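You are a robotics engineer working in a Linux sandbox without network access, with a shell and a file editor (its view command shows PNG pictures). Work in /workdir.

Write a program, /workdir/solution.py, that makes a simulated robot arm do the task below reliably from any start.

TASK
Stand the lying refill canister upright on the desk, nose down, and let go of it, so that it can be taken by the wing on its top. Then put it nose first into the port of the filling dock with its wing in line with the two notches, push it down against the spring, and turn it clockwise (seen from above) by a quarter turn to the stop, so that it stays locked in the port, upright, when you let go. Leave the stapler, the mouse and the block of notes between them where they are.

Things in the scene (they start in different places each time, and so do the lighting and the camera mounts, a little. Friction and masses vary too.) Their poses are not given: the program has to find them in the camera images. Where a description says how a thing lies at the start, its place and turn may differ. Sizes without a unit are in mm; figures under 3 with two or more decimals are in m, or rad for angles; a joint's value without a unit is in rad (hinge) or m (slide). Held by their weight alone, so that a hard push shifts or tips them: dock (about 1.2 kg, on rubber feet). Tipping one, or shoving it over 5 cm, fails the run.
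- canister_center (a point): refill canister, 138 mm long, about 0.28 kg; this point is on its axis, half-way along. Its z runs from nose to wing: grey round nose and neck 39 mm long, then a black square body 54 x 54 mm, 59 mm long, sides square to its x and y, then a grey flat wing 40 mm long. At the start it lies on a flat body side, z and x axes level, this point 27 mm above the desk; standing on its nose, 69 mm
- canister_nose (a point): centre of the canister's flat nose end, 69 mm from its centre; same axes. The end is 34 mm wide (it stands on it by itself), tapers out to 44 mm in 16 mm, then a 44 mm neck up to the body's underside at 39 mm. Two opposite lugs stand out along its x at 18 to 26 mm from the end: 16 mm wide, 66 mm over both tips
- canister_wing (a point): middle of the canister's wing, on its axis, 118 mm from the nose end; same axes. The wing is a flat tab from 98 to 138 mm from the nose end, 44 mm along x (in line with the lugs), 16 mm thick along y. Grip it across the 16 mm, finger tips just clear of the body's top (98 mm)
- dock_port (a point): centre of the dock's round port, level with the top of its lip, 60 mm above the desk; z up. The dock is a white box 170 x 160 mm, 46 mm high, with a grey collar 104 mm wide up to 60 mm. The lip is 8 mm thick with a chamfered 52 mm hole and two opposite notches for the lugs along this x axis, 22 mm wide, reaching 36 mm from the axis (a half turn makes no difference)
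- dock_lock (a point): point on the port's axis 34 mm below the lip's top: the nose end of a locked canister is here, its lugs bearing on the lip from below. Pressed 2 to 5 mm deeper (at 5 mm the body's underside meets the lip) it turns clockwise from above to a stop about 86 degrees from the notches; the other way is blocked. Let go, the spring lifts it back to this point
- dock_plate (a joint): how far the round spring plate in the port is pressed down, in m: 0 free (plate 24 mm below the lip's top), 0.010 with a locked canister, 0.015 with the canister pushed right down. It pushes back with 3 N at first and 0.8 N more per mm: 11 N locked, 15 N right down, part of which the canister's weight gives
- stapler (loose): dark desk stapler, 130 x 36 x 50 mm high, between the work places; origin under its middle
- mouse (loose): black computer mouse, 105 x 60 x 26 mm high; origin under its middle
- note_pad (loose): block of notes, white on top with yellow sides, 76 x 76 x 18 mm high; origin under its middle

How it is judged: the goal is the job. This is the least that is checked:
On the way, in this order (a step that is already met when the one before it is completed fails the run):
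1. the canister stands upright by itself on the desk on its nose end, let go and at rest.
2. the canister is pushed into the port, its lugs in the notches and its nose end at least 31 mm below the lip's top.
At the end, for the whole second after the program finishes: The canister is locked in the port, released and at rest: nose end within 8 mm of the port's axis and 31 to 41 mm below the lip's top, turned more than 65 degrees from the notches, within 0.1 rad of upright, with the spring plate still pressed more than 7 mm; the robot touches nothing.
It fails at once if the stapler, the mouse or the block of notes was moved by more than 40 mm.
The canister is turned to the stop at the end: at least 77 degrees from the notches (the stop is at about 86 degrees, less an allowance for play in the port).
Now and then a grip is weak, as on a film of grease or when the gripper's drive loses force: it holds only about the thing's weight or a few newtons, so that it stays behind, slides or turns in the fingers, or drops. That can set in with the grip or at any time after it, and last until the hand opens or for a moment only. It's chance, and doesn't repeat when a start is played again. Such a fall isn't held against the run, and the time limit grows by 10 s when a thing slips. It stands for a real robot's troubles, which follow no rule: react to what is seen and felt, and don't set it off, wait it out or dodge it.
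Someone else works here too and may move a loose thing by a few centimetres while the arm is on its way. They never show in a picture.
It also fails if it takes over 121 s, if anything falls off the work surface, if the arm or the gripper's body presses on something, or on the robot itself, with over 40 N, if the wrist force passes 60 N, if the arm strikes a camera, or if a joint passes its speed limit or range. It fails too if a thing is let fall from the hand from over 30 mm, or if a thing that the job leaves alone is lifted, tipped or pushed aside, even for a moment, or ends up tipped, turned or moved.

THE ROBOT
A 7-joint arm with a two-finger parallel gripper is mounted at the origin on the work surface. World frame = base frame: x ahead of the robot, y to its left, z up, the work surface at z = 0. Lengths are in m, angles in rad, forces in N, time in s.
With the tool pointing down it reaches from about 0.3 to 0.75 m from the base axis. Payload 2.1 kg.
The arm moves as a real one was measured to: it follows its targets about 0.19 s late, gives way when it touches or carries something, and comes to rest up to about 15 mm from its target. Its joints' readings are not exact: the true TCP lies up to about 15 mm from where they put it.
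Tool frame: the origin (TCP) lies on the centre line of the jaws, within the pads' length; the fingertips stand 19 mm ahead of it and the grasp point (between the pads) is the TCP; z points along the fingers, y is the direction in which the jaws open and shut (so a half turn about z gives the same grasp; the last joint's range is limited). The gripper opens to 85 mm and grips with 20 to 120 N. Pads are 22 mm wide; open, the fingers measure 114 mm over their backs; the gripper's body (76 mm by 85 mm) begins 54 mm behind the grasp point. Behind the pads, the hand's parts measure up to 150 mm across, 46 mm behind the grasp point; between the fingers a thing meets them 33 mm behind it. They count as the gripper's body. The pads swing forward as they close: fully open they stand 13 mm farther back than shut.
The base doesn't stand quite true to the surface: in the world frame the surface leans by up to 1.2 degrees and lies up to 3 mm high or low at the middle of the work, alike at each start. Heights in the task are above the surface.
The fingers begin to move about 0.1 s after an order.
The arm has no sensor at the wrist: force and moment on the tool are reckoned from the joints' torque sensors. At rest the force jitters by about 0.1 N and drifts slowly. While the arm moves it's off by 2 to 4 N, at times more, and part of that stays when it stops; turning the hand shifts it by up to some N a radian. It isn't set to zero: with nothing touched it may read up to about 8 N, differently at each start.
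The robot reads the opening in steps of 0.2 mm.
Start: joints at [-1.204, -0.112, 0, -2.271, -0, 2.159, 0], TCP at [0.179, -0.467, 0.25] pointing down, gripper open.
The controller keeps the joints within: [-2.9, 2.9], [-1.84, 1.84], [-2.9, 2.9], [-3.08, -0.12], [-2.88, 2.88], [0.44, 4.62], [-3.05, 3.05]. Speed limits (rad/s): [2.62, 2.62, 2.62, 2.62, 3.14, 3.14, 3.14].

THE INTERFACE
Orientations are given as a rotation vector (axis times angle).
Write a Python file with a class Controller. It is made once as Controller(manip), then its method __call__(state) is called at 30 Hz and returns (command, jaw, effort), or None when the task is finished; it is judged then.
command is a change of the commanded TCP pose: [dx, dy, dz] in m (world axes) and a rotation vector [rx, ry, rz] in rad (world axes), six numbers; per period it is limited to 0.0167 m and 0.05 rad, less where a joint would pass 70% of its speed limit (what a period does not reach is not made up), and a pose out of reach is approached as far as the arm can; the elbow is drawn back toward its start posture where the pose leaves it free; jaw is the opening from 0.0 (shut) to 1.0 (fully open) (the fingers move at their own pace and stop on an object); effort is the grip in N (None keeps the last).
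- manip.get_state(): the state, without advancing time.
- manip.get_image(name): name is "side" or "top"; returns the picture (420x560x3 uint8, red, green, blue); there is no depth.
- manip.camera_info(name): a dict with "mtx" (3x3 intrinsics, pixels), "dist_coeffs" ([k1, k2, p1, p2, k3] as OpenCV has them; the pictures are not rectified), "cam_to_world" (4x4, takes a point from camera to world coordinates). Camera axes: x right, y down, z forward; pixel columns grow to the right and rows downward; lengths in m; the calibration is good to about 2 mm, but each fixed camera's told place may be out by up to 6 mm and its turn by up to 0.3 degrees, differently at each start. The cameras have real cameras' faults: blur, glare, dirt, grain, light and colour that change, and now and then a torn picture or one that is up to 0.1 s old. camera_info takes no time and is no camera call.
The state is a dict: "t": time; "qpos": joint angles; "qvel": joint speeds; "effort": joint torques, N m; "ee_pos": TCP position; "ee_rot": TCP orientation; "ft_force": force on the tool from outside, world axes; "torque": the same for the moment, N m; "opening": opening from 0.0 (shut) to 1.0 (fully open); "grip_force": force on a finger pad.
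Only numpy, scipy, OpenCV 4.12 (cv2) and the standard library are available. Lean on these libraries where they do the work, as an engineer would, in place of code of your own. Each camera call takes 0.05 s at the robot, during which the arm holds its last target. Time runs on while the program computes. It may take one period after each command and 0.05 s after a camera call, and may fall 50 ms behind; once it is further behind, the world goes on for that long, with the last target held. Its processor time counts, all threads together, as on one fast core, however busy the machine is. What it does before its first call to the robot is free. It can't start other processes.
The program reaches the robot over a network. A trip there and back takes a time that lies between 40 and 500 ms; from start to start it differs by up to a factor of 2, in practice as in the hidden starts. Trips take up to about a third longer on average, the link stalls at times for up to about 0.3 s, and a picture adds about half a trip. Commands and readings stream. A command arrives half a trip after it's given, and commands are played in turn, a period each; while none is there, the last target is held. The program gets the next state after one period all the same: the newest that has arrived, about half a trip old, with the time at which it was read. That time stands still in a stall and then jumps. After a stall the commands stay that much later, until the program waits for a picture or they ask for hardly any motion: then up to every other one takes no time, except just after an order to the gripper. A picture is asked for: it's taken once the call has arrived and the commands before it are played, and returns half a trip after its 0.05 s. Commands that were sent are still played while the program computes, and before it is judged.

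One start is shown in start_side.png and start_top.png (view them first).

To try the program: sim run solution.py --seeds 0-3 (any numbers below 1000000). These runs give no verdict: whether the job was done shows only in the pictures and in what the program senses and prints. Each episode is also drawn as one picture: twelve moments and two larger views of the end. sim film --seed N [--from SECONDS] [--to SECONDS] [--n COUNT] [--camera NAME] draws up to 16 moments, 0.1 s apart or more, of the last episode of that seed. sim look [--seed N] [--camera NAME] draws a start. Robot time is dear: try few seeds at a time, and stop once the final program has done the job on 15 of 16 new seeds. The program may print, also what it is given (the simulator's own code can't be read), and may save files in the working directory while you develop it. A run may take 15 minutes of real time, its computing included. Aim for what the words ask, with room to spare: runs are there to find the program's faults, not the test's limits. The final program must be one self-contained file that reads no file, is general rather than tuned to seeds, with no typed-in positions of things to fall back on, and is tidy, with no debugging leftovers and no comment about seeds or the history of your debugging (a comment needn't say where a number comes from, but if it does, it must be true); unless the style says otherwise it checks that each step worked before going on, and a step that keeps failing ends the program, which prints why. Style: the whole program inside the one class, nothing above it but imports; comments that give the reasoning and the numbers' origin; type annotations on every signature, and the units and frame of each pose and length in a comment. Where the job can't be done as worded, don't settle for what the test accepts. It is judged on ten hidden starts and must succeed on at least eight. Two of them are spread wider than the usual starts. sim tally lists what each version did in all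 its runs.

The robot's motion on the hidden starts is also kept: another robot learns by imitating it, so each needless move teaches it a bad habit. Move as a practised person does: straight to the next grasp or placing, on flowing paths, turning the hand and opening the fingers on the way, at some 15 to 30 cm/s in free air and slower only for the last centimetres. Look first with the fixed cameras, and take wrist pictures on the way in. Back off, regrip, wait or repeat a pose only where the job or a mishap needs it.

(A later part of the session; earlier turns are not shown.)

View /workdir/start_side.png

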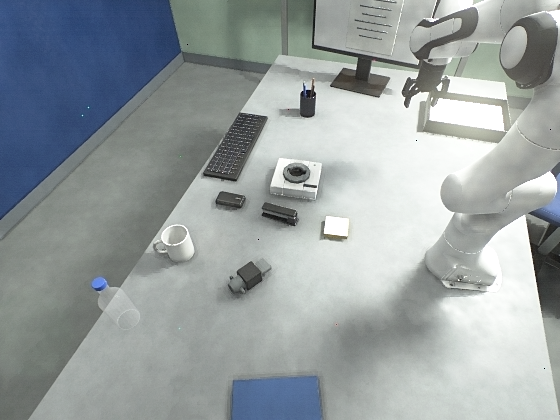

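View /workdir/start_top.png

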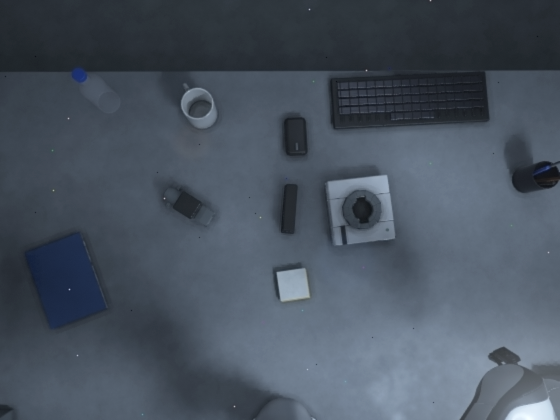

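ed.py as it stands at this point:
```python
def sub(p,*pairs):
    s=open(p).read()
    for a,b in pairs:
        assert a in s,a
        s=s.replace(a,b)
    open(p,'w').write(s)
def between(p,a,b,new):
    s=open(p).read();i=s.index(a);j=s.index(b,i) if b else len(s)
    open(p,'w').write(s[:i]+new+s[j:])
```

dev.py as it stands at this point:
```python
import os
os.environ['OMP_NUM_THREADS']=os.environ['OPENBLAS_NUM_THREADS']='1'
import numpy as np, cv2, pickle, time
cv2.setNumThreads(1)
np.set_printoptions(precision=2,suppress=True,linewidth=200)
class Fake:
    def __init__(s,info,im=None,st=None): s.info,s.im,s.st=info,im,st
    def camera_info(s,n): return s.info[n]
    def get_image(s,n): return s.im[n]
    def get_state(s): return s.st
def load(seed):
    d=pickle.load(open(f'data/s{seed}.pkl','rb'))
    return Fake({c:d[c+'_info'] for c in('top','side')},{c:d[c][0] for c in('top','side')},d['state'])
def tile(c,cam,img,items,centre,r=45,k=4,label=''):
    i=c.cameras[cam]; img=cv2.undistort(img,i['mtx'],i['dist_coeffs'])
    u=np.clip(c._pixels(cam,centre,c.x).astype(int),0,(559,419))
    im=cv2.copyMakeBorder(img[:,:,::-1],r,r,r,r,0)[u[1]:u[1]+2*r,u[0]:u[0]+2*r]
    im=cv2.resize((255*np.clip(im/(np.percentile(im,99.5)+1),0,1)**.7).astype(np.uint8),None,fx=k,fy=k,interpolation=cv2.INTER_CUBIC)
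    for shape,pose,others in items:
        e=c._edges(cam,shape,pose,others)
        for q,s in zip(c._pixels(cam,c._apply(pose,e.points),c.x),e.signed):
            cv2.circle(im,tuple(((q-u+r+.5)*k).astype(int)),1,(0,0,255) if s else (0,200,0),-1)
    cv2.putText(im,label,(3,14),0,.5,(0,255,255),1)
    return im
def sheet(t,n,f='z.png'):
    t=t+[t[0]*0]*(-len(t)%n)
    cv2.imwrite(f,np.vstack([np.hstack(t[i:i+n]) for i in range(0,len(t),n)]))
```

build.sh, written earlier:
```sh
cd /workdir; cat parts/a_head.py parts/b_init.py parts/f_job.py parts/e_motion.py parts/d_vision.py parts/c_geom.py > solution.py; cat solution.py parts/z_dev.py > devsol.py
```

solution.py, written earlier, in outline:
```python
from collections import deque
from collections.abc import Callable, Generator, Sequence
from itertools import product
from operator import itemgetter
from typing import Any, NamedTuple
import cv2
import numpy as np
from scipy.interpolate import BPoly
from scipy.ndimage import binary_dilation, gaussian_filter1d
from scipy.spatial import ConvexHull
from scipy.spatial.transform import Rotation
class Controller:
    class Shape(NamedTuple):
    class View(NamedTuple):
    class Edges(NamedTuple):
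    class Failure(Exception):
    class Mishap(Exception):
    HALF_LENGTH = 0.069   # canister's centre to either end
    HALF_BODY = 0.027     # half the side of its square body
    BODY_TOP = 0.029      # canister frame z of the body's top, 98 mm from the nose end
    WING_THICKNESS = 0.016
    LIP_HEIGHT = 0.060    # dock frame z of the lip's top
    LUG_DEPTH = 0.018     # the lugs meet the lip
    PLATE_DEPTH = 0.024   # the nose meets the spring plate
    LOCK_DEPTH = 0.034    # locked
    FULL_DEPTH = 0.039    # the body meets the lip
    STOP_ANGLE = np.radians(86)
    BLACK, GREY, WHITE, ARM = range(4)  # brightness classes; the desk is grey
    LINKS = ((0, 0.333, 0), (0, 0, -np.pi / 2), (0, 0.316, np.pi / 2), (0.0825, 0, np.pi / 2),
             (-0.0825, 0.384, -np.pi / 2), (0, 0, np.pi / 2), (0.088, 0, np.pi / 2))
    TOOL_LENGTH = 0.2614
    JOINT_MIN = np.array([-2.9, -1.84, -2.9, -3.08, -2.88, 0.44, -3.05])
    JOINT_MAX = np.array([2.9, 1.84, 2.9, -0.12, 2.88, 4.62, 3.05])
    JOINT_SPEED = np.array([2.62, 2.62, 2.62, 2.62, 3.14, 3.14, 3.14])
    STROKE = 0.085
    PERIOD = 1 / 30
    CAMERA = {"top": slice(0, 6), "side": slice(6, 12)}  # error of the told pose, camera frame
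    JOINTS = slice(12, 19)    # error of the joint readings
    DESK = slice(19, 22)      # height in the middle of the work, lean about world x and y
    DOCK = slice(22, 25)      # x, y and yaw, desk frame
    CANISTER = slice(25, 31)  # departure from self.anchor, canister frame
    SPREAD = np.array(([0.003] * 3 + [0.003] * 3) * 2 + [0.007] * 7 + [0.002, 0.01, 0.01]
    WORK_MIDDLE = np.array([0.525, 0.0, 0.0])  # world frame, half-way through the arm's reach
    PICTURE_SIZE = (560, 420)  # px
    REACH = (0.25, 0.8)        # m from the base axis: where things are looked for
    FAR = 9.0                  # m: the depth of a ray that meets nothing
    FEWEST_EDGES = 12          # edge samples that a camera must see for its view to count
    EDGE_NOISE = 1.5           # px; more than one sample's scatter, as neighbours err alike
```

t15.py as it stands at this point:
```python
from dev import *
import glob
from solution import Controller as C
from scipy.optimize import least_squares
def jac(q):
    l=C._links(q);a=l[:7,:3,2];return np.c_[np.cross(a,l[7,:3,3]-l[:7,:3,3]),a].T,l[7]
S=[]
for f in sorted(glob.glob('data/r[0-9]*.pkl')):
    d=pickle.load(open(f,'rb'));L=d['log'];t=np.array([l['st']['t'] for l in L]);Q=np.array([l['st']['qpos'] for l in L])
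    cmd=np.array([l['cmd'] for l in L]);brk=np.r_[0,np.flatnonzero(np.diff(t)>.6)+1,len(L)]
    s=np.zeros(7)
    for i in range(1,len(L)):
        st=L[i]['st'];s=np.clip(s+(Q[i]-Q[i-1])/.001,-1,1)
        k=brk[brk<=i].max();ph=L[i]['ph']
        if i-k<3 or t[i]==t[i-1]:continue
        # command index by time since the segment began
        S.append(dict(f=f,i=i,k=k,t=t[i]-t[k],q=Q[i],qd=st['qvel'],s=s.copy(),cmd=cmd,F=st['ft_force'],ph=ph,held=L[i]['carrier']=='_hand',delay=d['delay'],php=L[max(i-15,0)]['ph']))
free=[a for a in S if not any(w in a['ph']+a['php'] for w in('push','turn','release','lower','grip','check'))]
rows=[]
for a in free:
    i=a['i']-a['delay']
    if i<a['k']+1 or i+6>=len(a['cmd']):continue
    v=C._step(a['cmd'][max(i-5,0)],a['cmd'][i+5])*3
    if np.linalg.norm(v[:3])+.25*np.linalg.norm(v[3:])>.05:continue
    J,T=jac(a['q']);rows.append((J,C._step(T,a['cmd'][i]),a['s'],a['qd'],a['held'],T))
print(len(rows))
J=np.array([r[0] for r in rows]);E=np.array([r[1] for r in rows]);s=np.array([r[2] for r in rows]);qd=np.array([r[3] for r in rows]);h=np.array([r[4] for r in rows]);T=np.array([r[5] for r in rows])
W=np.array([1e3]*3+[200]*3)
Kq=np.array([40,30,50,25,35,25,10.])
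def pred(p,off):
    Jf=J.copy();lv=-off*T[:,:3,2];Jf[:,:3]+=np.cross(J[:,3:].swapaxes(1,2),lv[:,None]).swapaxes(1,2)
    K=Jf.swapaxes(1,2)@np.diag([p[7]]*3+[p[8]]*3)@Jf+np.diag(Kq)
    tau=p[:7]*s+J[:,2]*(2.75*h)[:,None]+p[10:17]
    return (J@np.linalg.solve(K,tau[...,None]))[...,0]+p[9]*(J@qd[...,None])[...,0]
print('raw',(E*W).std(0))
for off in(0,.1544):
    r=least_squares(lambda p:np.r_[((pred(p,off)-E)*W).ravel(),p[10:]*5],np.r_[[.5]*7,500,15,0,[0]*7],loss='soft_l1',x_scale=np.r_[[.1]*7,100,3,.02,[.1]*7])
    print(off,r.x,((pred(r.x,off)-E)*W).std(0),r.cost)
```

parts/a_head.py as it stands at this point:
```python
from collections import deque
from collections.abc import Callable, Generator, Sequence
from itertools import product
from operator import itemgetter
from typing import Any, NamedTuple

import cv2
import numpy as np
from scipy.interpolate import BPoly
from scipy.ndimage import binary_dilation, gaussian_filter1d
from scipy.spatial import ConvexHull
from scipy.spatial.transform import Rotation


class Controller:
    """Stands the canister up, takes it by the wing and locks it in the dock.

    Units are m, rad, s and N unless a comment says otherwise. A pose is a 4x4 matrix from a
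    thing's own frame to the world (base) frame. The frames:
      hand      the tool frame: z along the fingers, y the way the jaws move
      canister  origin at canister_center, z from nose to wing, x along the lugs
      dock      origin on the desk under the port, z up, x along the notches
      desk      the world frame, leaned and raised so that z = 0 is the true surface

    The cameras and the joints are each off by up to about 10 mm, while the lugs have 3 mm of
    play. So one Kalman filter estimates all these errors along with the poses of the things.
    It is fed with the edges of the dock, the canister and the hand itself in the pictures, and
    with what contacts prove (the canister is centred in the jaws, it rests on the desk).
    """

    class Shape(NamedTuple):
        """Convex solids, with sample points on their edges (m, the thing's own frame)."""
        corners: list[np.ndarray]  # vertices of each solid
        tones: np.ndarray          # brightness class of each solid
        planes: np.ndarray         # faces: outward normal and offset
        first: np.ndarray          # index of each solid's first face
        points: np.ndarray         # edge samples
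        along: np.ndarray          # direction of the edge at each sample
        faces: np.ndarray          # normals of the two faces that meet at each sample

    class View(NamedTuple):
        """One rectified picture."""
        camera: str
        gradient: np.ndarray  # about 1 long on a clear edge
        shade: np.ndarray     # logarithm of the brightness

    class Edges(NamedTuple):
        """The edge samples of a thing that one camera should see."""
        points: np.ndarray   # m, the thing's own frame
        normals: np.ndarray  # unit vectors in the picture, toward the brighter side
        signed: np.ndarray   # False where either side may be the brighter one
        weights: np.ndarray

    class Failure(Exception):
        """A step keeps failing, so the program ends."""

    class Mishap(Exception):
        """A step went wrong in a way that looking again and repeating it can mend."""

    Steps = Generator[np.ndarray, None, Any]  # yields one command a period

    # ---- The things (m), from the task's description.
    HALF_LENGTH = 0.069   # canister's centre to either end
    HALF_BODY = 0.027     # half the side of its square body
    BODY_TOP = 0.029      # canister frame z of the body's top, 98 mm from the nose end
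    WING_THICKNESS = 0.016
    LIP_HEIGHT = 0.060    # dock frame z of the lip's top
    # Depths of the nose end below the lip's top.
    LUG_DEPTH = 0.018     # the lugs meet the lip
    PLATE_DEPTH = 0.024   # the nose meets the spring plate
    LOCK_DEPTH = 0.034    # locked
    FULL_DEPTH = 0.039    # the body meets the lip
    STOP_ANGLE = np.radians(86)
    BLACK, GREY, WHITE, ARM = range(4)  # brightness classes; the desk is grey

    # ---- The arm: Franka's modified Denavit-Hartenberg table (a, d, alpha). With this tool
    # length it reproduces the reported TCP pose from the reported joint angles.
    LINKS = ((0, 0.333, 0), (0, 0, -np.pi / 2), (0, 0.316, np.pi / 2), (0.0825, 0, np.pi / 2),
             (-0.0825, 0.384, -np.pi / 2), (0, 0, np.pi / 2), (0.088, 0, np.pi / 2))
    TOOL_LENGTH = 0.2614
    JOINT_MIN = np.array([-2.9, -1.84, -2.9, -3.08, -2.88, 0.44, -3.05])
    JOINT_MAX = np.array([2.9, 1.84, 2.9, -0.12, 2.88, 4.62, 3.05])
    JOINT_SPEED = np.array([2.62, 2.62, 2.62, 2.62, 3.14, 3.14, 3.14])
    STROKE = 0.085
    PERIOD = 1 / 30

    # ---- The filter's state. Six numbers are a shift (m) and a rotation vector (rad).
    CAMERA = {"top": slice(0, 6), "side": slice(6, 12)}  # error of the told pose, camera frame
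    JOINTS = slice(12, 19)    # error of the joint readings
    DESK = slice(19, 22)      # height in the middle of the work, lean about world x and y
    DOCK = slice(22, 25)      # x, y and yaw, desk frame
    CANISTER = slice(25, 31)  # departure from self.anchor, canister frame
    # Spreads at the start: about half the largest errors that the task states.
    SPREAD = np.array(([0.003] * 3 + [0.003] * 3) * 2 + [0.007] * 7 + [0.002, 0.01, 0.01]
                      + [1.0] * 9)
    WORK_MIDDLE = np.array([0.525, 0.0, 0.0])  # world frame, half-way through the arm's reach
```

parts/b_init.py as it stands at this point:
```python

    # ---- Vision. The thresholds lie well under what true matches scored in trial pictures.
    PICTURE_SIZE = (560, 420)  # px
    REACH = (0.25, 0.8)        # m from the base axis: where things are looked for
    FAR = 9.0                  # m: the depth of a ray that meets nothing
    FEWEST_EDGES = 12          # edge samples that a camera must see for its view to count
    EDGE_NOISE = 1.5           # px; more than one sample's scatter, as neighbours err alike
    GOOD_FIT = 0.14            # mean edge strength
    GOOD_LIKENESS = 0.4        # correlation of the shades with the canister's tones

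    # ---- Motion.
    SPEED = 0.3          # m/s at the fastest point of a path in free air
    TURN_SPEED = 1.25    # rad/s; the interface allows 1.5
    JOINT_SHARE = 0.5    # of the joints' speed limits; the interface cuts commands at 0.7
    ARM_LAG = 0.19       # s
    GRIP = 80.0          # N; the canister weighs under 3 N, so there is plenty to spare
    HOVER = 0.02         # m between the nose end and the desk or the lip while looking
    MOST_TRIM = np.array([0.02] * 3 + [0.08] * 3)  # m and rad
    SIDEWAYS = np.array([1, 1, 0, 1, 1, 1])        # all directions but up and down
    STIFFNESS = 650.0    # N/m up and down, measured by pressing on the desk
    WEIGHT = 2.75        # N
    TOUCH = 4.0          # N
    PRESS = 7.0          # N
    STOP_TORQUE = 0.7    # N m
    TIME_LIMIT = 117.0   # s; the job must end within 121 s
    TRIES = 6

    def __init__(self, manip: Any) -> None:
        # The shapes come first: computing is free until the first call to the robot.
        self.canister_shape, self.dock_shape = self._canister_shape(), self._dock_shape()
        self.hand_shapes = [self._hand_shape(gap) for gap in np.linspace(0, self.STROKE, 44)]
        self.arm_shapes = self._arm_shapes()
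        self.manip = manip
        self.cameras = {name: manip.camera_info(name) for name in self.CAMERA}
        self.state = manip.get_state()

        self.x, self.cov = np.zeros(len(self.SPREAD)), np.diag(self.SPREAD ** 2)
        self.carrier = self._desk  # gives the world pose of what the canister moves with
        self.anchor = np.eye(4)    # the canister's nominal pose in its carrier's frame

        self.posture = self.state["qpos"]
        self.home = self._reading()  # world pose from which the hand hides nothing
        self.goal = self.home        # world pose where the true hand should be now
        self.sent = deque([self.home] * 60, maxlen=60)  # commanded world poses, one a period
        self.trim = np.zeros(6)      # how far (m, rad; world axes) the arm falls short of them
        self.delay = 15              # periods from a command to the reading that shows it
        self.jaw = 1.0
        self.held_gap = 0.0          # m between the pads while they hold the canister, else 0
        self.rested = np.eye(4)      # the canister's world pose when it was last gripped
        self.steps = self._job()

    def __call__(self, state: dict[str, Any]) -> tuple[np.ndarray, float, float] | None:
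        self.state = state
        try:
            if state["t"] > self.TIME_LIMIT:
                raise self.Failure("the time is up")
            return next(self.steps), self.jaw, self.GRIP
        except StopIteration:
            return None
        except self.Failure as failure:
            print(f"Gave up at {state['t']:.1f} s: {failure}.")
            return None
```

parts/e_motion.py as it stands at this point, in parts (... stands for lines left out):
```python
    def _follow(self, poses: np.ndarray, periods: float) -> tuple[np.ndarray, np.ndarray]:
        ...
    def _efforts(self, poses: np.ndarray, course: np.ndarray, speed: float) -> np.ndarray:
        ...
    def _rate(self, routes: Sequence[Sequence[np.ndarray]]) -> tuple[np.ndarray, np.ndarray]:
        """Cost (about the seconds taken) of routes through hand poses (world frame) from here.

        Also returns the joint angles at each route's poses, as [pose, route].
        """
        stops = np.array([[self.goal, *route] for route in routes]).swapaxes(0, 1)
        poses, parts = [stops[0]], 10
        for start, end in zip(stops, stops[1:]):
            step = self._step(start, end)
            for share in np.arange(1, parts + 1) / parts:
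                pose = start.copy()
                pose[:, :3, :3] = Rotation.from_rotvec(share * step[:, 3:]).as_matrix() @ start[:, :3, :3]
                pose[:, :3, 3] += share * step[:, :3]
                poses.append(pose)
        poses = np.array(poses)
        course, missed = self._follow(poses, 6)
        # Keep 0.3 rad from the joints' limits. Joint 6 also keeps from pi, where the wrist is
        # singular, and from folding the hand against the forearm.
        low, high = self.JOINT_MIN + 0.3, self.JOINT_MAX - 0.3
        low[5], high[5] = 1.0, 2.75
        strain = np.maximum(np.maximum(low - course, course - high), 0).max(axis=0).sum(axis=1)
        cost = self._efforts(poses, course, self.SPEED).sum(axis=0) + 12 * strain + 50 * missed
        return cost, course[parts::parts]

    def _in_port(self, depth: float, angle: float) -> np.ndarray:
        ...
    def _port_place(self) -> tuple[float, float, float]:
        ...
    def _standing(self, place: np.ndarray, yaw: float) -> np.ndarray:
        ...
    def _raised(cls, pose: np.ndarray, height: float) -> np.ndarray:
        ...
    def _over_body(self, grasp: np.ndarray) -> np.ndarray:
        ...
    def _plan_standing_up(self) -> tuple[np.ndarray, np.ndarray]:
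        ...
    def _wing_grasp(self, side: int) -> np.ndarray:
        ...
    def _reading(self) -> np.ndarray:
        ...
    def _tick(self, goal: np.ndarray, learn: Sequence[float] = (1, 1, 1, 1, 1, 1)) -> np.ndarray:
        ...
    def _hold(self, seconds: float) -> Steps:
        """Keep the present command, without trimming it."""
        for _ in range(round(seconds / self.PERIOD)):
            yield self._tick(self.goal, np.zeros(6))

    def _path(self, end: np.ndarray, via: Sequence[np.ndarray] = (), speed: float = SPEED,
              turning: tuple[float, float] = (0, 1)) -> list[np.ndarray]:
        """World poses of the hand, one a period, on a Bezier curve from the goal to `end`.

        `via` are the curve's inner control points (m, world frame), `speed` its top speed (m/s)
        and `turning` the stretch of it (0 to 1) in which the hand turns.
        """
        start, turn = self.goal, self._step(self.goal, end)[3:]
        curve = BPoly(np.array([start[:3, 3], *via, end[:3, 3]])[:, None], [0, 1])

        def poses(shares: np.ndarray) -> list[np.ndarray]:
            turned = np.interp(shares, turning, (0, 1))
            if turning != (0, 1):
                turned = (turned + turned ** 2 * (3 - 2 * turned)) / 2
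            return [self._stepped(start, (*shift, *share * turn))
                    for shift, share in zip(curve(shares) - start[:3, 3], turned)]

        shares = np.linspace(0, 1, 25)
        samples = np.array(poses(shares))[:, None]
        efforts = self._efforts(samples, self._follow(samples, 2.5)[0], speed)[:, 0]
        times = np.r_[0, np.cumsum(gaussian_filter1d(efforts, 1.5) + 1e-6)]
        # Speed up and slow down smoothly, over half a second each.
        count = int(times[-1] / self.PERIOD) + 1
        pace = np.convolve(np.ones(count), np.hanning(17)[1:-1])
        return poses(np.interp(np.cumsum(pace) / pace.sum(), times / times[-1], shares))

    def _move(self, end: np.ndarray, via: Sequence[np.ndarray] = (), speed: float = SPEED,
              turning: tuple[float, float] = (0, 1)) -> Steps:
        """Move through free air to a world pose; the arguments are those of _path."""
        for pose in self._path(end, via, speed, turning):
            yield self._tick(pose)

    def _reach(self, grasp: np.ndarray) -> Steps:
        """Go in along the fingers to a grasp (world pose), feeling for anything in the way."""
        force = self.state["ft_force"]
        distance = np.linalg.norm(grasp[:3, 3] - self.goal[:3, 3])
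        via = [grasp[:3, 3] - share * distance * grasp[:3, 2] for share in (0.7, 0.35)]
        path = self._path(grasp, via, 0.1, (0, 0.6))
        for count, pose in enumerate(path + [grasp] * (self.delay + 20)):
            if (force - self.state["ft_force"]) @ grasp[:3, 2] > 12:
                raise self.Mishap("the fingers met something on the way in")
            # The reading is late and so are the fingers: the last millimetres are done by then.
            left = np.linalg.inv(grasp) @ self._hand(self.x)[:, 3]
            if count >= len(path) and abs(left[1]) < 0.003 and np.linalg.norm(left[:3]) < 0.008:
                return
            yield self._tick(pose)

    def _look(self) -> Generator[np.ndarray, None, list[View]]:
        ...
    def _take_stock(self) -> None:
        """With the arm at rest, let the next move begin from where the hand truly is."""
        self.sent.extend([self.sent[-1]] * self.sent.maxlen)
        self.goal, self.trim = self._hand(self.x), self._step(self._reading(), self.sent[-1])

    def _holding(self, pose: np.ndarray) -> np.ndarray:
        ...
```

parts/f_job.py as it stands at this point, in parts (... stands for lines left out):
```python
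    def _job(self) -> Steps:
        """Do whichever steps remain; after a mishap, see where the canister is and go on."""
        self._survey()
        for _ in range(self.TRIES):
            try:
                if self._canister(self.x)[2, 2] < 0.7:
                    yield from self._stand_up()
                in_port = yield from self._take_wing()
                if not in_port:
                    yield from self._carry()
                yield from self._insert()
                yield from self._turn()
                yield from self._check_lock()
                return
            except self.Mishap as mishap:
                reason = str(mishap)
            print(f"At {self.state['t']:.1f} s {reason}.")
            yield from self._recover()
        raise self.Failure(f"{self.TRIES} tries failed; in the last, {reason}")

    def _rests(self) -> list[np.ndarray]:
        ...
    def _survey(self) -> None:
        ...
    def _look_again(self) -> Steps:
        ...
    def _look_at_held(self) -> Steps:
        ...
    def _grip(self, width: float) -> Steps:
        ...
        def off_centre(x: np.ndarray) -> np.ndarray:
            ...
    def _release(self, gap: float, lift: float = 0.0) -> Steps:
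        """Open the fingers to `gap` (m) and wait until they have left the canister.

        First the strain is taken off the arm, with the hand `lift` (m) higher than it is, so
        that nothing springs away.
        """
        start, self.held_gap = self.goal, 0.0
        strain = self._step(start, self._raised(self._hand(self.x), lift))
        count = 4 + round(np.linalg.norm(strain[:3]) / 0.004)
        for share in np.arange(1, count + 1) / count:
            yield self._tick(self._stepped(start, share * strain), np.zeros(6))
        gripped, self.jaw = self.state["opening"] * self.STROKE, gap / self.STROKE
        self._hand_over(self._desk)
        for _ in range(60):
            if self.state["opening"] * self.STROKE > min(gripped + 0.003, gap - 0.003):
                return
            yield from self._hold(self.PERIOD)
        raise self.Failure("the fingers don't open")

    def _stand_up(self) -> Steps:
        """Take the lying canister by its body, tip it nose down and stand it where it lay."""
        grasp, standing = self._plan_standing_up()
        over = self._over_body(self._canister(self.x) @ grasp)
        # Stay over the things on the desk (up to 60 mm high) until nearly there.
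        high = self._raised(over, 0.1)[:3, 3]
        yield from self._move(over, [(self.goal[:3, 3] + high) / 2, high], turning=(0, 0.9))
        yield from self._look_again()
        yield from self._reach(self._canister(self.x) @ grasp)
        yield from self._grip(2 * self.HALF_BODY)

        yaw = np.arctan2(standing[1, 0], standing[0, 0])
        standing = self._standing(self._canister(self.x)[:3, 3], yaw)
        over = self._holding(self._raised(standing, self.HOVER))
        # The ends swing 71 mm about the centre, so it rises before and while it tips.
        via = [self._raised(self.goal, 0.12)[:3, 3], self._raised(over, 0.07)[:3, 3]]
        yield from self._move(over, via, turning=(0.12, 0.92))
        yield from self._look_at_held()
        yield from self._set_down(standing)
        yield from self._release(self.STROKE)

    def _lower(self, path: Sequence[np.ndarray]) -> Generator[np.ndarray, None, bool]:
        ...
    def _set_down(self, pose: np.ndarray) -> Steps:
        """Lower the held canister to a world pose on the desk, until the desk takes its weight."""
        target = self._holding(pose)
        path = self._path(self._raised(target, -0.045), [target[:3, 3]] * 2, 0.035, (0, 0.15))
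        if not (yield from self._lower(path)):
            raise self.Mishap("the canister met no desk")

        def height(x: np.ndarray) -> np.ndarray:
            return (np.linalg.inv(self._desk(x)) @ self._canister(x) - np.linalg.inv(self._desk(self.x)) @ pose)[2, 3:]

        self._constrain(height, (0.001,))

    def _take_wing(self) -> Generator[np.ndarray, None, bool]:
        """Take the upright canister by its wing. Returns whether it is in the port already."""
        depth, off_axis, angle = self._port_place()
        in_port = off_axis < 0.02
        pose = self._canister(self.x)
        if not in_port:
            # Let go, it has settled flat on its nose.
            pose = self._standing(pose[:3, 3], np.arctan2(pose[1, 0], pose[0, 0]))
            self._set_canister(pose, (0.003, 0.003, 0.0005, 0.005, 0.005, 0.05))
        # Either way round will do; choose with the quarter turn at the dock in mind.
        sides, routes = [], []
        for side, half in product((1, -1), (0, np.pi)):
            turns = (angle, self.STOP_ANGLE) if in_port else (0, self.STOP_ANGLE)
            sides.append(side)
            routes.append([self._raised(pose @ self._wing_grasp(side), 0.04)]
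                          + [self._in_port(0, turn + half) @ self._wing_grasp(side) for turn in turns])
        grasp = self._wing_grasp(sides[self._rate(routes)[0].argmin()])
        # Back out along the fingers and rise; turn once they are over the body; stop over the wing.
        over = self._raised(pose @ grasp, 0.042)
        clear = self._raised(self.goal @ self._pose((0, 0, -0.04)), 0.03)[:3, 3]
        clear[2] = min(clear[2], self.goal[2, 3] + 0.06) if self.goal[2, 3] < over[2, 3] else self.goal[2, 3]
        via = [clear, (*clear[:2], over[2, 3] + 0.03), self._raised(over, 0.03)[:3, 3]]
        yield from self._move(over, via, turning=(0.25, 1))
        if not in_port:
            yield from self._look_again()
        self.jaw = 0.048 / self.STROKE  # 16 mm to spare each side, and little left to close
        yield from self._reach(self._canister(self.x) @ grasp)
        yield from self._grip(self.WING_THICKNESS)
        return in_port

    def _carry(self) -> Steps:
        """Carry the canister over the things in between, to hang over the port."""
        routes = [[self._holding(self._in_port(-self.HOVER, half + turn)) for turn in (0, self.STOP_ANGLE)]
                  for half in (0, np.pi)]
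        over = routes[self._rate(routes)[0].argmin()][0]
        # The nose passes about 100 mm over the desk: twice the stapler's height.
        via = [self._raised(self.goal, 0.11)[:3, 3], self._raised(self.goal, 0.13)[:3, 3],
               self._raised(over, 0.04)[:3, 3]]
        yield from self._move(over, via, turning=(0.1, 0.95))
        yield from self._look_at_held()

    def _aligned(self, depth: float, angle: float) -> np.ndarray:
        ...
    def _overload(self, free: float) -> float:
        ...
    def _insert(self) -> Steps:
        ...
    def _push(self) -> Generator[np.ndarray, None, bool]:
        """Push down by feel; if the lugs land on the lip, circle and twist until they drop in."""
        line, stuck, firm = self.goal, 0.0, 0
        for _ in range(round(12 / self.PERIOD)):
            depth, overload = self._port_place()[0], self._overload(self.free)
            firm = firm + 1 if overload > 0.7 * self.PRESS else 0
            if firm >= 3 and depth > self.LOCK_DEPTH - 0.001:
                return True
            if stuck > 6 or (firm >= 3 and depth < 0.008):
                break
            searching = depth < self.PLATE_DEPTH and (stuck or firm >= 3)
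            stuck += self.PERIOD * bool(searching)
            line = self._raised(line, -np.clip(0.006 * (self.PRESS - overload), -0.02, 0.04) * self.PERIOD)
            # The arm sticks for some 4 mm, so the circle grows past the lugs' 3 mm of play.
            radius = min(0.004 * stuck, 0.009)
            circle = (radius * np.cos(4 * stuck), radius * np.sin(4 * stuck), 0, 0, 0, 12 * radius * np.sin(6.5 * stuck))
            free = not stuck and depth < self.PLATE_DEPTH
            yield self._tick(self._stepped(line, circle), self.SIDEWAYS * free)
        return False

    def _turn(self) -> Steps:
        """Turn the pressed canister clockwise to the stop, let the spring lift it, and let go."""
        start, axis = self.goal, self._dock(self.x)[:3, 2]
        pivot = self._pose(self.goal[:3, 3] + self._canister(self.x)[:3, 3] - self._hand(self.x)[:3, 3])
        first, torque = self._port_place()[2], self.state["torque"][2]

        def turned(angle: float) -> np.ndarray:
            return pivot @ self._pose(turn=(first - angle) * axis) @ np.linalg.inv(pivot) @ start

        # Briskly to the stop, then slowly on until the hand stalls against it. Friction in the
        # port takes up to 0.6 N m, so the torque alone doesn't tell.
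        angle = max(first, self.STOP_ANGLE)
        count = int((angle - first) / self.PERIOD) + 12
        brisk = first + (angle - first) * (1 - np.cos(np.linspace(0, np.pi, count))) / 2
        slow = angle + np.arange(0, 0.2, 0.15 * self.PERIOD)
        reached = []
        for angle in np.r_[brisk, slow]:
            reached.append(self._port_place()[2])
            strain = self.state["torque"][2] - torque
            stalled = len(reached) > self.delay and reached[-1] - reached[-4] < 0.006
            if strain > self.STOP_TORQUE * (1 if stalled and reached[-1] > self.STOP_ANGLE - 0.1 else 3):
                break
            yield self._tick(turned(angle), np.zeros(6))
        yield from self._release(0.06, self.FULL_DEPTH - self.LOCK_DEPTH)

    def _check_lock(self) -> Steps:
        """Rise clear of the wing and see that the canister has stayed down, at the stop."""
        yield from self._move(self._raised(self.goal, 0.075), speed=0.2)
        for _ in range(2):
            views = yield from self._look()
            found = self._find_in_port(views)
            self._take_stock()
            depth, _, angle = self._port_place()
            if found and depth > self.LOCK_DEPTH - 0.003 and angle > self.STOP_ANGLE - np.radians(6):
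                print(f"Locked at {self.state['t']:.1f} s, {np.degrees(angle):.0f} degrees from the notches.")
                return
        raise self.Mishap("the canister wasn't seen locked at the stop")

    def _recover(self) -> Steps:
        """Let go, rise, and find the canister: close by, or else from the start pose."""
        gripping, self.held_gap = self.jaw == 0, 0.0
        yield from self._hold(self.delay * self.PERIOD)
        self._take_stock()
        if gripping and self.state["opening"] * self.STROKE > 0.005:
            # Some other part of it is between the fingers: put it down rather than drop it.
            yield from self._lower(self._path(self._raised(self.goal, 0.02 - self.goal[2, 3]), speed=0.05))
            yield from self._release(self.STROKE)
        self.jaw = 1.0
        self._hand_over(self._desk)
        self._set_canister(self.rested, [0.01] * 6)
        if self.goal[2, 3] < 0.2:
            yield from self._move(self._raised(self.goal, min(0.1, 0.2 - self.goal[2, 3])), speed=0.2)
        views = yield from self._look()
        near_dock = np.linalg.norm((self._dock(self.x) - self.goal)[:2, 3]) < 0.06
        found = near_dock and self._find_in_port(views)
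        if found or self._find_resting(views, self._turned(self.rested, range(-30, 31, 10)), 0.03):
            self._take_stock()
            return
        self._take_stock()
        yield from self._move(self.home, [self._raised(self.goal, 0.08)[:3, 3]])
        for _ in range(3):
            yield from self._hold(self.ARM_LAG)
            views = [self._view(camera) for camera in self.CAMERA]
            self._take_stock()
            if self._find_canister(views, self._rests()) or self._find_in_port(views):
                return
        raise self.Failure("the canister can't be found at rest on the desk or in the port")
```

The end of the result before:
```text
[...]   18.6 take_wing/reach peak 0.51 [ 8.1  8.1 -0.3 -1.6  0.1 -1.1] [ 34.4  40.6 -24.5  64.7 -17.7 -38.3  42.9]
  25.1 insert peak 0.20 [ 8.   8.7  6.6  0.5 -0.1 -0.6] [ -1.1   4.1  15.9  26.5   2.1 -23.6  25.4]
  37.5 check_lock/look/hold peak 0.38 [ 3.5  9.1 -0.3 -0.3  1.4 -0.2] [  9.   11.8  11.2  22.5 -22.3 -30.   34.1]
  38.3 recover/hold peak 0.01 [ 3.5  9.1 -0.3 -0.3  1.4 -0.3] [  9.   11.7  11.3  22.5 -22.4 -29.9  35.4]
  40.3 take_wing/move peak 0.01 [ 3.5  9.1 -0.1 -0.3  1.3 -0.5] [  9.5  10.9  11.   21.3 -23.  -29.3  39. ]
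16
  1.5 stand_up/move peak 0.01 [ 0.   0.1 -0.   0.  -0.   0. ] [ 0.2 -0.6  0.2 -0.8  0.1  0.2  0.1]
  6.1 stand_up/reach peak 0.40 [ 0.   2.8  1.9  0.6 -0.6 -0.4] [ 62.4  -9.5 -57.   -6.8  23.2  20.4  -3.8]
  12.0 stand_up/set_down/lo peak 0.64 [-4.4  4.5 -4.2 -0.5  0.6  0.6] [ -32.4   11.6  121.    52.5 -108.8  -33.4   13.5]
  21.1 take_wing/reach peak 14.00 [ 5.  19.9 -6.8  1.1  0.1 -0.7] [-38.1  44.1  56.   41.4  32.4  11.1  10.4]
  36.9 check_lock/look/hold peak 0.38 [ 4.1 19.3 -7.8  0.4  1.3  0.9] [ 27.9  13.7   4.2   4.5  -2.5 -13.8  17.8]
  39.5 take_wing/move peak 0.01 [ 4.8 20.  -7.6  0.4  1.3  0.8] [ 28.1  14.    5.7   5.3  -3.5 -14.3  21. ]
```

```bash
cd /workdir; sed -i "s/glob.glob('data\/r\[0-9\]\*.pkl')/['data\/r%s.pkl'%a for a in __import__('sys').argv[1:]]/; s/,p\[10:\]\*5\]/,p[10:]*100]/" t15.py; python3 t15.py 3 4
```

```text
99
raw [2.57 3.85 5.53 4.03 4.28 1.93]
0 [ -0.11   0.75   0.15   0.2    0.9    0.98   0.34 460.19  20.69   0.08   0.    -0.17   0.     0.     0.    -0.     0.01] [2.22 3.08 2.76 1.7  1.41 0.92] 576.2447860368836
0.1544 [ -0.22   0.91  -0.44   0.27   1.05   0.94   0.52 687.94  45.97   0.09  -0.    -0.14   0.    -0.     0.    -0.     0.01] [2.11 2.74 2.68 1.58 1.37 0.88] 565.2456458184904
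```

```bash
cd /workdir; python3 - <<'E'
from ed import *
between('parts/a_head.py','    # Spreads at the start','    WORK_MIDDLE','''    # The start estimate. The joints' errors and the desk's lean came out alike in all trial
    # runs; these are their fit to the pictures of those runs. The filter refines them.
    CALIBRATION = np.array([0.0] * 12 + [-0.010, 0.014, 0.016, -0.002, 0.017, 0.005, 0.005]
                           + [-0.003, 0.009, 0.008] + [0.0] * 9)
    SPREAD = np.array([0.003] * 12 + [0.004] * 7 + [0.0015, 0.003, 0.005] + [1.0] * 9)
''')
sub('parts/b_init.py',("np.zeros(len(self.SPREAD))","self.CALIBRATION.copy()"))
sub('parts/f_job.py',("np.zeros(len(self.SPREAD))","self.CALIBRATION.copy()"),("/ self.PERIOD) + 1\n            self.x","/ self.PERIOD) + 2\n            self.x"))
between('parts/e_motion.py','    def _tick','    def _path','''    def _tick(self, goal: np.ndarray, learn: np.ndarray) -> np.ndarray:
        """The command that takes the true hand to a world pose.

        Friction and load leave the arm some millimetres short of its commands. The shortfall is
        learned by comparing the reading with the command that it answers to, in the world
        directions where `learn` is 1. In contact, learning would only build up force.
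        """
        if self.held_gap and self.state["opening"] * self.STROKE < self.held_gap - 0.006:
            raise self.Mishap("the canister slipped out of the fingers")
        reading, lever = self._reading(), np.array([1, 1, 1, 0.25, 0.25, 0.25])  # m to the wrist
        surprise = (self._step(reading, self.sent[-self.delay]) - self.trim) * lever * learn
        # Along the motion, a shortfall can't be told from mere lateness; nor at all at speed.
        motion = self._step(self.sent[-self.delay - 6], self.sent[-self.delay + 3]) * lever * learn / (9 * self.PERIOD)
        surprise -= motion * (motion @ surprise) / (motion @ motion + 0.02 ** 2)
        calm = np.clip(2 - np.linalg.norm(motion) / 0.06, 0, 1)
        self.trim = np.clip(self.trim + 0.12 * calm * surprise / lever, -self.MOST_TRIM, self.MOST_TRIM)
        self.goal = goal
        command = self._step(self.sent[-1], self._stepped(goal, self._step(self._hand(self.x), reading) + self.trim))
        command /= max(1, np.linalg.norm(command[:3]) / 0.016, np.linalg.norm(command[3:]) / 0.048)
        self.sent.append(self._stepped(self.sent[-1], command))
        return command

    def _travel(self, goal: np.ndarray) -> np.ndarray:
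        """Like _tick, on a long move: friction changes sides, so only the load's sag is kept."""
        sag = np.array([0, 0, bool(self.held_gap) * self.WEIGHT / self.STIFFNESS, 0, 0, 0])
        self.trim += 0.08 * (sag - self.trim)
        return self._tick(goal, self.NOWHERE)

    def _hold(self, seconds: float) -> Steps:
        """Keep the present command."""
        for _ in range(round(seconds / self.PERIOD)):
            yield self._tick(self.goal, self.NOWHERE)

''')
sub('parts/e_motion.py',("            yield self._tick(pose)\n\n    def _reach","            yield self._travel(pose)\n\n    def _reach"),("            yield self._tick(pose)\n","            yield self._tick(pose, self.EVERYWHERE)\n"),
("""        # Keep 0.3 rad from the joints' limits. Joint 6 also keeps from pi, where the wrist is
        # singular, and from folding the hand against the forearm.""","""        # Keep 0.3 rad from the joints' limits, and farther from the singular poses: the elbow is
        # straight at -0.47 rad of joint 4, the wrist at pi of joint 6."""),
("low[5], high[5] = 1.0, 2.75","high[3], low[5], high[5] = -1.15, 1.0, 2.75"),
("""        self.sent.extend([self.sent[-1]] * self.sent.maxlen)
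        self.goal, self.trim = self._hand(self.x), self._step(self._reading(), self.sent[-1])
""","""        # A shortfall beyond what friction explains is of commands that the robot cut short.
        shortfall = self._step(self._reading(), self.sent[-1])
        self.goal, self.trim = self._hand(self.x), np.clip(shortfall, -self.MOST_TRIM / 2, self.MOST_TRIM / 2)
        self.sent.extend([self._stepped(self._reading(), self.trim)] * self.sent.maxlen)
"""))
sub('parts/b_init.py',("    SIDEWAYS = np.array([1, 1, 0, 1, 1, 1])        # all directions but up and down\n","""    # World directions (three shifts, three turns) in which the arm's shortfall is made up.
    EVERYWHERE, NOWHERE = np.ones(6), np.zeros(6)
    SIDEWAYS = np.array([1, 1, 0, 1, 1, 1])  # while feeling downward
    CENTRING = np.array([1, 1, 0, 1, 1, 0])  # while pressing and turning
"""),("      # the canister's world pose when it was last gripped","      # world pose in which the canister last rested"))
s=open('parts/f_job.py').read().replace("np.zeros(6))","self.NOWHERE)");open('parts/f_job.py','w').write(s)
sub('parts/f_job.py',
("""                yield from self._turn()
                yield from self._check_lock()
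                return
""","""                stopped = yield from self._turn()
                yield from self._check_lock(stopped)
                return
"""),
("""            yield from self._recover()
""","""            yield from self._recover()
            if self._locked(False):
                return
"""),
("""        high = self._raised(over, 0.1)[:3, 3]
        yield from self._move(over, [(self.goal[:3, 3] + high) / 2, high], turning=(0, 0.9))""","""        yield from self._move(over, [self._raised(over, 0.07)[:3, 3]])"""),
("""        via = [self._raised(self.goal, 0.12)[:3, 3], self._raised(over, 0.07)[:3, 3]]
        yield from self._move(over, via, turning=(0.12, 0.92))""","""        via = [self._raised(self.goal, 0.11)[:3, 3], self._raised(over, 0.06)[:3, 3]]
        yield from self._lift(self._path(over, via, turning=(0.12, 0.88)))"""),
("""        via = [self._raised(self.goal, 0.11)[:3, 3], self._raised(self.goal, 0.13)[:3, 3],
               self._raised(over, 0.04)[:3, 3]]
        yield from self._move(over, via, turning=(0.1, 0.95))""","""        # It comes straight down at the end, so the joints' friction is set as for going in.
        via = [self._raised(pose, height)[:3, 3] for pose, height in
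               ((self.goal, 0.11), (self.goal, 0.11), (over, 0.03), (over, 0.06), (over, 0.06))]
        yield from self._lift(self._path(over, via, turning=(0.1, 0.8)))"""),
("        self._hand_over(self._desk)\n        for _ in range(60)","        self._hand_over(self._desk)\n        self.rested = self._canister(self.x)\n        for _ in range(60)"),
("    def _stand_up(",'''    def _lift(self, path: Sequence[np.ndarray]) -> Steps:
        """Carry the canister along world poses. If the grip fails early on, put it back."""
        start, weak = self.goal, 0
        for pose in path:
            weak = weak + 1 if self.state["grip_force"] < self.WEAK_GRIP else 0
            away = self._step(start, pose)
            if weak >= 3 and np.hypot(*away[:2]) < 0.12 and np.hypot(*away[3:5]) < 0.8:
                via = [self._raised(start, away[2])[:3, 3], start[:3, 3]]
                yield from self._lower(self._path(self._raised(start, -0.025), via, 0.06, (0, 0.35)))
                yield from self._release(self.STROKE)
                raise self.Mishap("the grip went weak")
            yield self._travel(pose)

    def _stand_up('''),
("searching = depth < self.PLATE_DEPTH and","searching = depth < self.PLATE_DEPTH + 0.007 * (firm >= 3) and"),
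("yield self._tick(turned(angle), self.NOWHERE)","yield self._tick(turned(angle), self.CENTRING)"),
('''    def _turn(self) -> Steps:
        """Turn the pressed canister clockwise to the stop, let the spring lift it, and let go."""''','''    def _turn(self) -> Generator[np.ndarray, None, bool]:
        """Turn the pressed canister clockwise to the stop and let go. Returns whether it was felt."""'''),
("        reached = []\n","        reached, stopped = [], False\n"),
("""            if strain > self.STOP_TORQUE * (1 if stalled and reached[-1] > self.STOP_ANGLE - 0.1 else 3):
                break
""","""            there = reached[-1] > self.STOP_ANGLE - 0.1
            if strain > self.STOP_TORQUE * (1 if stalled and there else 3):
                # Weak fingers are prised apart by the wing, and then the hand's turn proves nothing.
                stopped = there and self.state["opening"] * self.STROKE < self.held_gap + 0.002
                break
"""),
("self.FULL_DEPTH - self.LOCK_DEPTH)\n","self.FULL_DEPTH - self.LOCK_DEPTH)\n        return stopped\n"),
)
between('parts/f_job.py','        target = self._holding(pose)','    def _take_wing','''        # The arm is soft: the command must go some 25 mm too far to press with a few newtons.
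        target = self._holding(pose)
        path = self._path(self._raised(target, -0.045), [target[:3, 3]] * 2, 0.035, (0, 0.15))
        felt = yield from self._lower(path)

        def height(x: np.ndarray) -> np.ndarray:
            return (np.linalg.inv(self._desk(x)) @ self._canister(x))[2, 3:] - self.HALF_LENGTH

        # Unless it has slid in a weak grip, the touch tells how high the hand truly is.
        if felt and abs(height(self.x)[0]) < 0.005:
            self._constrain(height, (0.001,))

''')
between('parts/f_job.py','    def _check_lock','        self.jaw = 1.0\n        self._hand_over','''    def _locked(self, stopped: bool) -> bool:
        """Whether the canister, as last seen, is locked. `stopped`: the hand felt the stop.

        The cameras read its turn up to 5 degrees low, so a felt stop needs less of them.
        """
        depth, off_axis, angle = self._port_place()
        least = self.STOP_ANGLE - np.radians(11 if stopped else 5)
        if off_axis > 0.008 or depth < self.LOCK_DEPTH - 0.003 or angle < least:
            return False
        print(f"Locked at {self.state['t']:.1f} s, seen {np.degrees(angle):.0f} degrees from the notches.")
        return True

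    def _check_lock(self, stopped: bool) -> Steps:
        """Rise clear of the wing and see that the canister has stayed down, at the stop."""
        yield from self._move(self._raised(self.goal, 0.07), speed=0.2)
        views = yield from self._look()
        if not (self._find_in_port(views) and self._locked(stopped)):
            raise self.Mishap("the canister wasn't seen locked at the stop")

    def _recover(self) -> Steps:
        """Let go, rise, and find the canister: close by, or else from the start pose."""
        carrying, self.held_gap = self.held_gap > 0, 0.0
        yield from self._hold((self.delay + 4) * self.PERIOD)
        self._take_stock()
        if carrying and self.state["opening"] * self.STROKE > 0.005 and self.state["grip_force"] > 2:
            # Some other part of it is between the fingers: put it down rather than drop it.
            yield from self._lower(self._path(self._raised(self.goal, -self.goal[2, 3]), speed=0.05))
            yield from self._release(self.STROKE)
''')
sub('parts/f_job.py',("if self._find_canister(views, self._rests()) or self._find_in_port(views):","if self._find_in_port(views) or self._find_canister(views, self._rests()):"))
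sub('parts/b_init.py',("    HOVER =","    WEAK_GRIP = 25.0     # N; a sound grip reads about 80, a failing drive about 9\n    HOVER ="))
E
sh build.sh; cat > sweep.py <<'E'
from dev import *
import sys
from solution import Controller as C
from scipy.spatial.transform import Rotation as R
from multiprocessing import Pool
def jac(q):
    l=C._links(q);a=l[:7,:3,2];return np.c_[np.cross(a,l[7,:3,3]-l[:7,:3,3]),a].T,l[7]
class Done(Exception):pass
class K(C):
    def _survey(s):
        x,y,a,dx,dy,da=s.case;s.x[s.DOCK]=dx,dy,np.radians(da);s.delay=8
        s._set_canister(s._desk(s.x)@s._pose((x,y,0),(0,0,np.radians(a-90)))@s._rests()[s.rest],[1e-4]*6);s.cov=np.eye(31)*1e-10;s._take_stock()
    def _look_again(s): yield from s._hold(.3);s._take_stock()
    _look_at_held=_look_again
    def _grip(s,w):
        s.jaw=w/.085;yield from s._hold(.1);s.held_gap=w;s._hand_over(s._hand);s.ph+=1
    def _release(s,g,l=0):
        s.held_gap=0;s.jaw=g/.085;s._hand_over(s._desk);yield from s._hold(.1);s.ph+=1
    def _set_down(s,p):
        for g in s._path(s._holding(p)): yield s._tick(g,s.EVERYWHERE)
        yield from s._hold(.3)
    def _insert(s): s.ph+=1;yield from s._move(s._aligned(.039,0))
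    def _check_lock(s,a): yield from s._hold(.1)
    def _plan_standing_up(s):
        s.plan=super()._plan_standing_up();return s.plan
c=K(load(0));st0=dict(c.state);home=c.home
def inside(shape,pose,P):
    p=C._apply(np.linalg.inv(pose),P);return np.maximum.reduceat(shape.planes[:,:3]@p.T+shape.planes[:,3:],shape.first).min()
def run(case):
    c.case,c.rest=case[:6],case[6];c.state=dict(st0);c.x=c.CALIBRATION.copy();c.carrier=c._desk;c.goal=home;c.sent.extend([home]*60);c.trim=np.zeros(6);c.jaw=1;c.held_gap=0;c.ph=0;c.steps=c._job()
    q=st0['qpos'].copy();q0=q.copy();pk=np.zeros(6);Q=[];clear=1;low=1;n=0;selfc=1
    while True:
        T=jac(q)[1];st=dict(st0,t=n/30,qpos=q,ee_pos=T[:3,3],ee_rot=R.from_matrix(T[:3,:3]).as_rotvec(),opening=c.jaw,grip_force=80);n+=1
        r=c(st)
        if r is None:break
        tg=C._stepped(T,r[0]);qn=q.copy()
        for it in range(2):
            J,T=jac(qn);pull=.02*(q0-qn)*(it==0)*(0,1,1,1,1,1,0)
            qn=qn+pull+J.T@np.linalg.solve(J@J.T+1e-4*np.eye(6),C._step(T,tg)-J@pull)
        sh=(abs(qn-q)*30/C.JOINT_SPEED).max();pk[c.ph]=max(pk[c.ph],sh);q=np.clip(q+(qn-q)/max(1,sh/.7),C.JOINT_MIN,C.JOINT_MAX);Q.append(q)
        if n%3==0:
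            rob=c._robot(st['qpos'],c.jaw)
            if c.ph in(0,2) and c.jaw>.9: clear=min(clear,inside(*rob[0],C._apply(c._canister(c.x),c.canister_shape.points)))
            low=min(low,min(C._apply(P,np.vstack(s.corners))[:,2].min() for s,P in rob[1:]))
    Q=np.array(Q);g=c.plan[0];H=c.plan[1]@g;mar=np.minimum(Q-C.JOINT_MIN,C.JOINT_MAX-Q).min()
    bad=pk.max()>.66 or Q[:,3].max()>-.75 or mar<.1 or clear<.005 or low<.065
    return bad,'%s lean %.0f pts %.0f T %.1f pk %s q4 %.2f q6 %.2f..%.2f mar %.2f clear %.0f low %.0f'%(np.array(case),np.degrees(np.arcsin(-g[2,2])),np.degrees(np.arctan2(H[1,2],H[0,2])),n/30,pk[:5],Q[:,3].max(),Q[:,5].min(),Q[:,5].max(),mar,clear*1e3,low*1e3)
if __name__=='__main__':
    rng=np.random.default_rng(int(sys.argv[2]) if len(sys.argv)>2 else 0);cases=[]
    for i in range(int(sys.argv[1])):
        sg=rng.choice([-1,1]);cases.append((rng.uniform(.4,.66),sg*rng.uniform(.12,.37),rng.uniform(-180,180),rng.uniform(.44,.68),-sg*rng.uniform(.13,.35),rng.uniform(-35,35),int(i%8==0)))
    with Pool(4) as p: res=p.map(run,cases)
    for b,t in res[:6]:print('  ',t)
    for b,t in res:
        if b:print('!',t)
    print(sum(b for b,_ in res),'of',len(res))
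E
time python3 sweep.py 160
```

```text
   [   0.47    0.13 -174.05    0.64   -0.33    7.46    1.  ] lean 30 pts 120 T 18.2 pk [0.37 0.52 0.45 0.38 0.39] q4 -1.33 q6 1.66..2.48 mar 0.48 clear 16 low 112
   [  0.59   0.26 156.63   0.64  -0.13  25.02   0.  ] lean 25 pts -45 T 19.2 pk [0.5  0.52 0.32 0.51 0.39] q4 -1.29 q6 1.76..2.39 mar 0.34 clear 16 low 102
   [  0.59   0.16 130.74   0.57  -0.2   -5.41   0.  ] lean 45 pts -45 T 18.4 pk [0.49 0.52 0.38 0.53 0.39] q4 -1.28 q6 1.64..2.49 mar 0.46 clear 16 low 96
   [ 0.41 -0.15 61.42  0.6   0.27 -8.14  0.  ] lean 45 pts 31 T 17.8 pk [0.34 0.58 0.48 0.36 0.38] q4 -1.69 q6 2.01..2.51 mar 0.31 clear 16 low 97
   [  0.66  -0.29  54.17   0.61   0.22 -25.54   0.  ] lean 45 pts -75 T 17.8 pk [0.27 0.5  0.39 0.36 0.38] q4 -1.42 q6 2.01..2.63 mar 0.60 clear 16 low 94
   [  0.59   0.25 -68.31   0.56  -0.33  30.38   0.  ] lean 45 pts 120 T 19.2 pk [0.53 0.43 0.25 0.2  0.39] q4 -1.44 q6 1.72..2.48 mar 0.28 clear 16 low 113
! [  0.45   0.36 -48.56   0.47  -0.27  29.9    0.  ] lean 35 pts 120 T 19.1 pk [0.95 0.43 0.28 0.36 0.4 ] q4 -1.81 q6 1.42..2.45 mar 0.10 clear 14 low 112
! [ 0.51  0.36 -0.04  0.54 -0.27 34.66  0.  ] lean 15 pts 90 T 19.7 pk [0.39 0.54 0.33 0.32 0.39] q4 -1.86 q6 2.07..2.75 mar 0.23 clear 16 low 44
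! [ 0.52  0.31 -0.93  0.57 -0.3  -5.97  0.  ] lean 15 pts 90 T 19.5 pk [0.41 0.56 0.32 0.24 0.39] q4 -1.72 q6 2.02..2.80 mar 0.25 clear 16 low 43
! [ 0.63  0.33 -7.2   0.5  -0.31 29.65  0.  ] lean 15 pts 90 T 19.7 pk [0.31 0.42 0.31 0.29 0.4 ] q4 -1.37 q6 1.91..2.63 mar 0.37 clear 16 low 43
! [ 0.54  0.32 21.77  0.51 -0.22 22.27  0.  ] lean 15 pts -60 T 19.4 pk [0.37 0.5  0.32 0.2  0.4 ] q4 -1.27 q6 1.52..2.87 mar 0.27 clear 16 low 47
! [  0.42  -0.33 -42.55   0.52   0.35  19.68   0.  ] lean 15 pts 75 T 17.7 pk [0.33 0.53 0.4  0.29 0.38] q4 -1.28 q6 1.26..3.06 mar 0.54 clear 16 low 39
! [  0.61  -0.37 123.76   0.54   0.35  33.18   0.  ] lean 15 pts -90 T 19.0 pk [0.5  0.6  0.55 0.27 0.38] q4 -0.83 q6 1.63..2.80 mar 0.61 clear 16 low 65
! [   0.63   -0.27 -165.52    0.61    0.26   22.82    0.  ] lean 15 pts 45 T 18.0 pk [0.43 0.52 0.28 0.53 0.38] q4 -1.19 q6 1.79..2.44 mar 0.33 clear 16 low 64
! [ 0.62  0.26 -5.58  0.66 -0.15 13.73  0.  ] lean 15 pts 75 T 18.9 pk [0.3  0.47 0.36 0.31 0.38] q4 -1.57 q6 1.97..2.72 mar 0.39 clear 16 low 43
! [  0.45  -0.29 -49.38   0.52   0.34 -21.05   0.  ] lean 25 pts 75 T 18.5 pk [0.53 0.69 0.34 0.26 0.38] q4 -1.55 q6 1.49..3.07 mar 0.43 clear 16 low 73
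! [  0.42   0.23 -37.17   0.49  -0.34 -28.37   0.  ] lean 25 pts 90 T 18.8 pk [0.65 1.22 0.31 0.26 0.4 ] q4 -1.99 q6 2.05..2.91 mar 0.10 clear 16 low 79
! [  0.65  -0.3  172.98   0.58   0.35  23.59   0.  ] lean 15 pts 45 T 18.6 pk [0.51 0.62 0.27 0.52 0.38] q4 -0.75 q6 1.58..2.45 mar 0.29 clear 16 low 63
! [  0.44   0.26  12.92   0.6   -0.3  -27.31   0.  ] lean 15 pts -90 T 19.3 pk [0.46 0.52 0.41 0.34 0.39] q4 -1.21 q6 1.13..3.00 mar 0.16 clear 16 low 46
! [ 0.63  0.36 37.39  0.56 -0.31 10.66  0.  ] lean 15 pts -30 T 20.2 pk [0.35 0.33 0.34 0.27 0.39] q4 -1.30 q6 1.92..2.71 mar 0.36 clear 16 low 47
! [  0.46   0.35 -21.71   0.63  -0.24 -22.17   0.  ] lean 25 pts 75 T 20.1 pk [0.67 0.55 0.46 0.29 0.39] q4 -1.59 q6 1.98..2.82 mar 0.13 clear 16 low 79
! [  0.43   0.23  44.5    0.53  -0.29 -18.84   0.  ] lean 15 pts -90 T 18.8 pk [0.41 0.7  0.4  0.26 0.4 ] q4 -1.45 q6 1.24..3.09 mar 0.16 clear 16 low 46
! [  0.44  -0.29 -51.97   0.66   0.3  -15.84   1.  ] lean 30 pts 105 T 17.8 pk [0.53 0.7  0.53 0.43 0.38] q4 -0.95 q6 1.09..3.04 mar 0.48 clear 16 low 89
! [  0.4   -0.19 -35.73   0.67   0.15  19.69   0.  ] lean 15 pts 90 T 17.5 pk [0.47 0.84 0.38 0.41 0.38] q4 -1.50 q6 1.33..3.12 mar 0.27 clear 16 low 40
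! [  0.43  -0.21 -42.88   0.5    0.19  -5.61   0.  ] lean 15 pts 90 T 17.2 pk [0.38 0.73 0.39 0.25 0.4 ] q4 -1.49 q6 1.29..3.05 mar 0.40 clear 16 low 40
! [  0.65  -0.23 162.05   0.45   0.14 -33.05   0.  ] lean 15 pts 45 T 17.9 pk [0.5  0.57 0.28 0.32 0.4 ] q4 -1.02 q6 1.68..2.59 mar 0.38 clear 16 low 64
! [  0.46  -0.26 106.33   0.52   0.18  15.78   1.  ] lean 30 pts -165 T 16.8 pk [0.31 0.51 0.51 0.19 0.4 ] q4 -1.10 q6 1.17..2.44 mar 0.00 clear 16 low 110
! [  0.44  -0.18 -16.73   0.64   0.27 -15.81   0.  ] lean 15 pts 90 T 17.5 pk [0.31 0.54 0.38 0.42 0.38] q4 -1.44 q6 1.35..3.14 mar 0.35 clear 16 low 40
! [  0.56   0.33 -12.     0.64  -0.25  31.94   0.  ] lean 15 pts 90 T 19.4 pk [0.37 0.51 0.32 0.28 0.39] q4 -1.51 q6 1.95..2.67 mar 0.28 clear 16 low 43
! [  0.5    0.32 -12.6    0.62  -0.25  33.48   1.  ] lean 15 pts 120 T 18.6 pk [0.39 0.53 0.46 0.5  0.39] q4 -1.61 q6 1.68..2.67 mar 0.26 clear 16 low 43
! [  0.4   -0.21 -59.65   0.54   0.32  -4.32   0.  ] lean 15 pts 90 T 17.7 pk [0.43 0.67 0.39 0.31 0.38] q4 -1.58 q6 1.30..2.96 mar 0.35 clear 16 low 40
! [ 0.64  0.31 -1.58  0.64 -0.13 11.62  0.  ] lean 15 pts 75 T 19.2 pk [0.3  0.41 0.39 0.3  0.39] q4 -1.49 q6 1.99..2.67 mar 0.38 clear 16 low 43
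! [  0.47   0.3   16.36   0.55  -0.27 -34.06   0.  ] lean 15 pts -90 T 19.3 pk [0.43 0.53 0.44 0.24 0.4 ] q4 -0.77 q6 0.99..2.96 mar 0.19 clear 16 low 46
! [  0.43  -0.33 -51.54   0.58   0.24   8.87   0.  ] lean 15 pts 75 T 17.3 pk [0.3  0.61 0.4  0.26 0.38] q4 -1.22 q6 1.24..3.01 mar 0.59 clear 16 low 39
! [ 0.54  0.26  6.73  0.59 -0.32  0.29  0.  ] lean 15 pts -75 T 19.4 pk [0.41 0.52 0.36 0.28 0.39] q4 -1.21 q6 1.36..2.88 mar 0.29 clear 16 low 46
29 of 160

real	0m23.389s
user	1m26.998s
sys	0m0.418s
```

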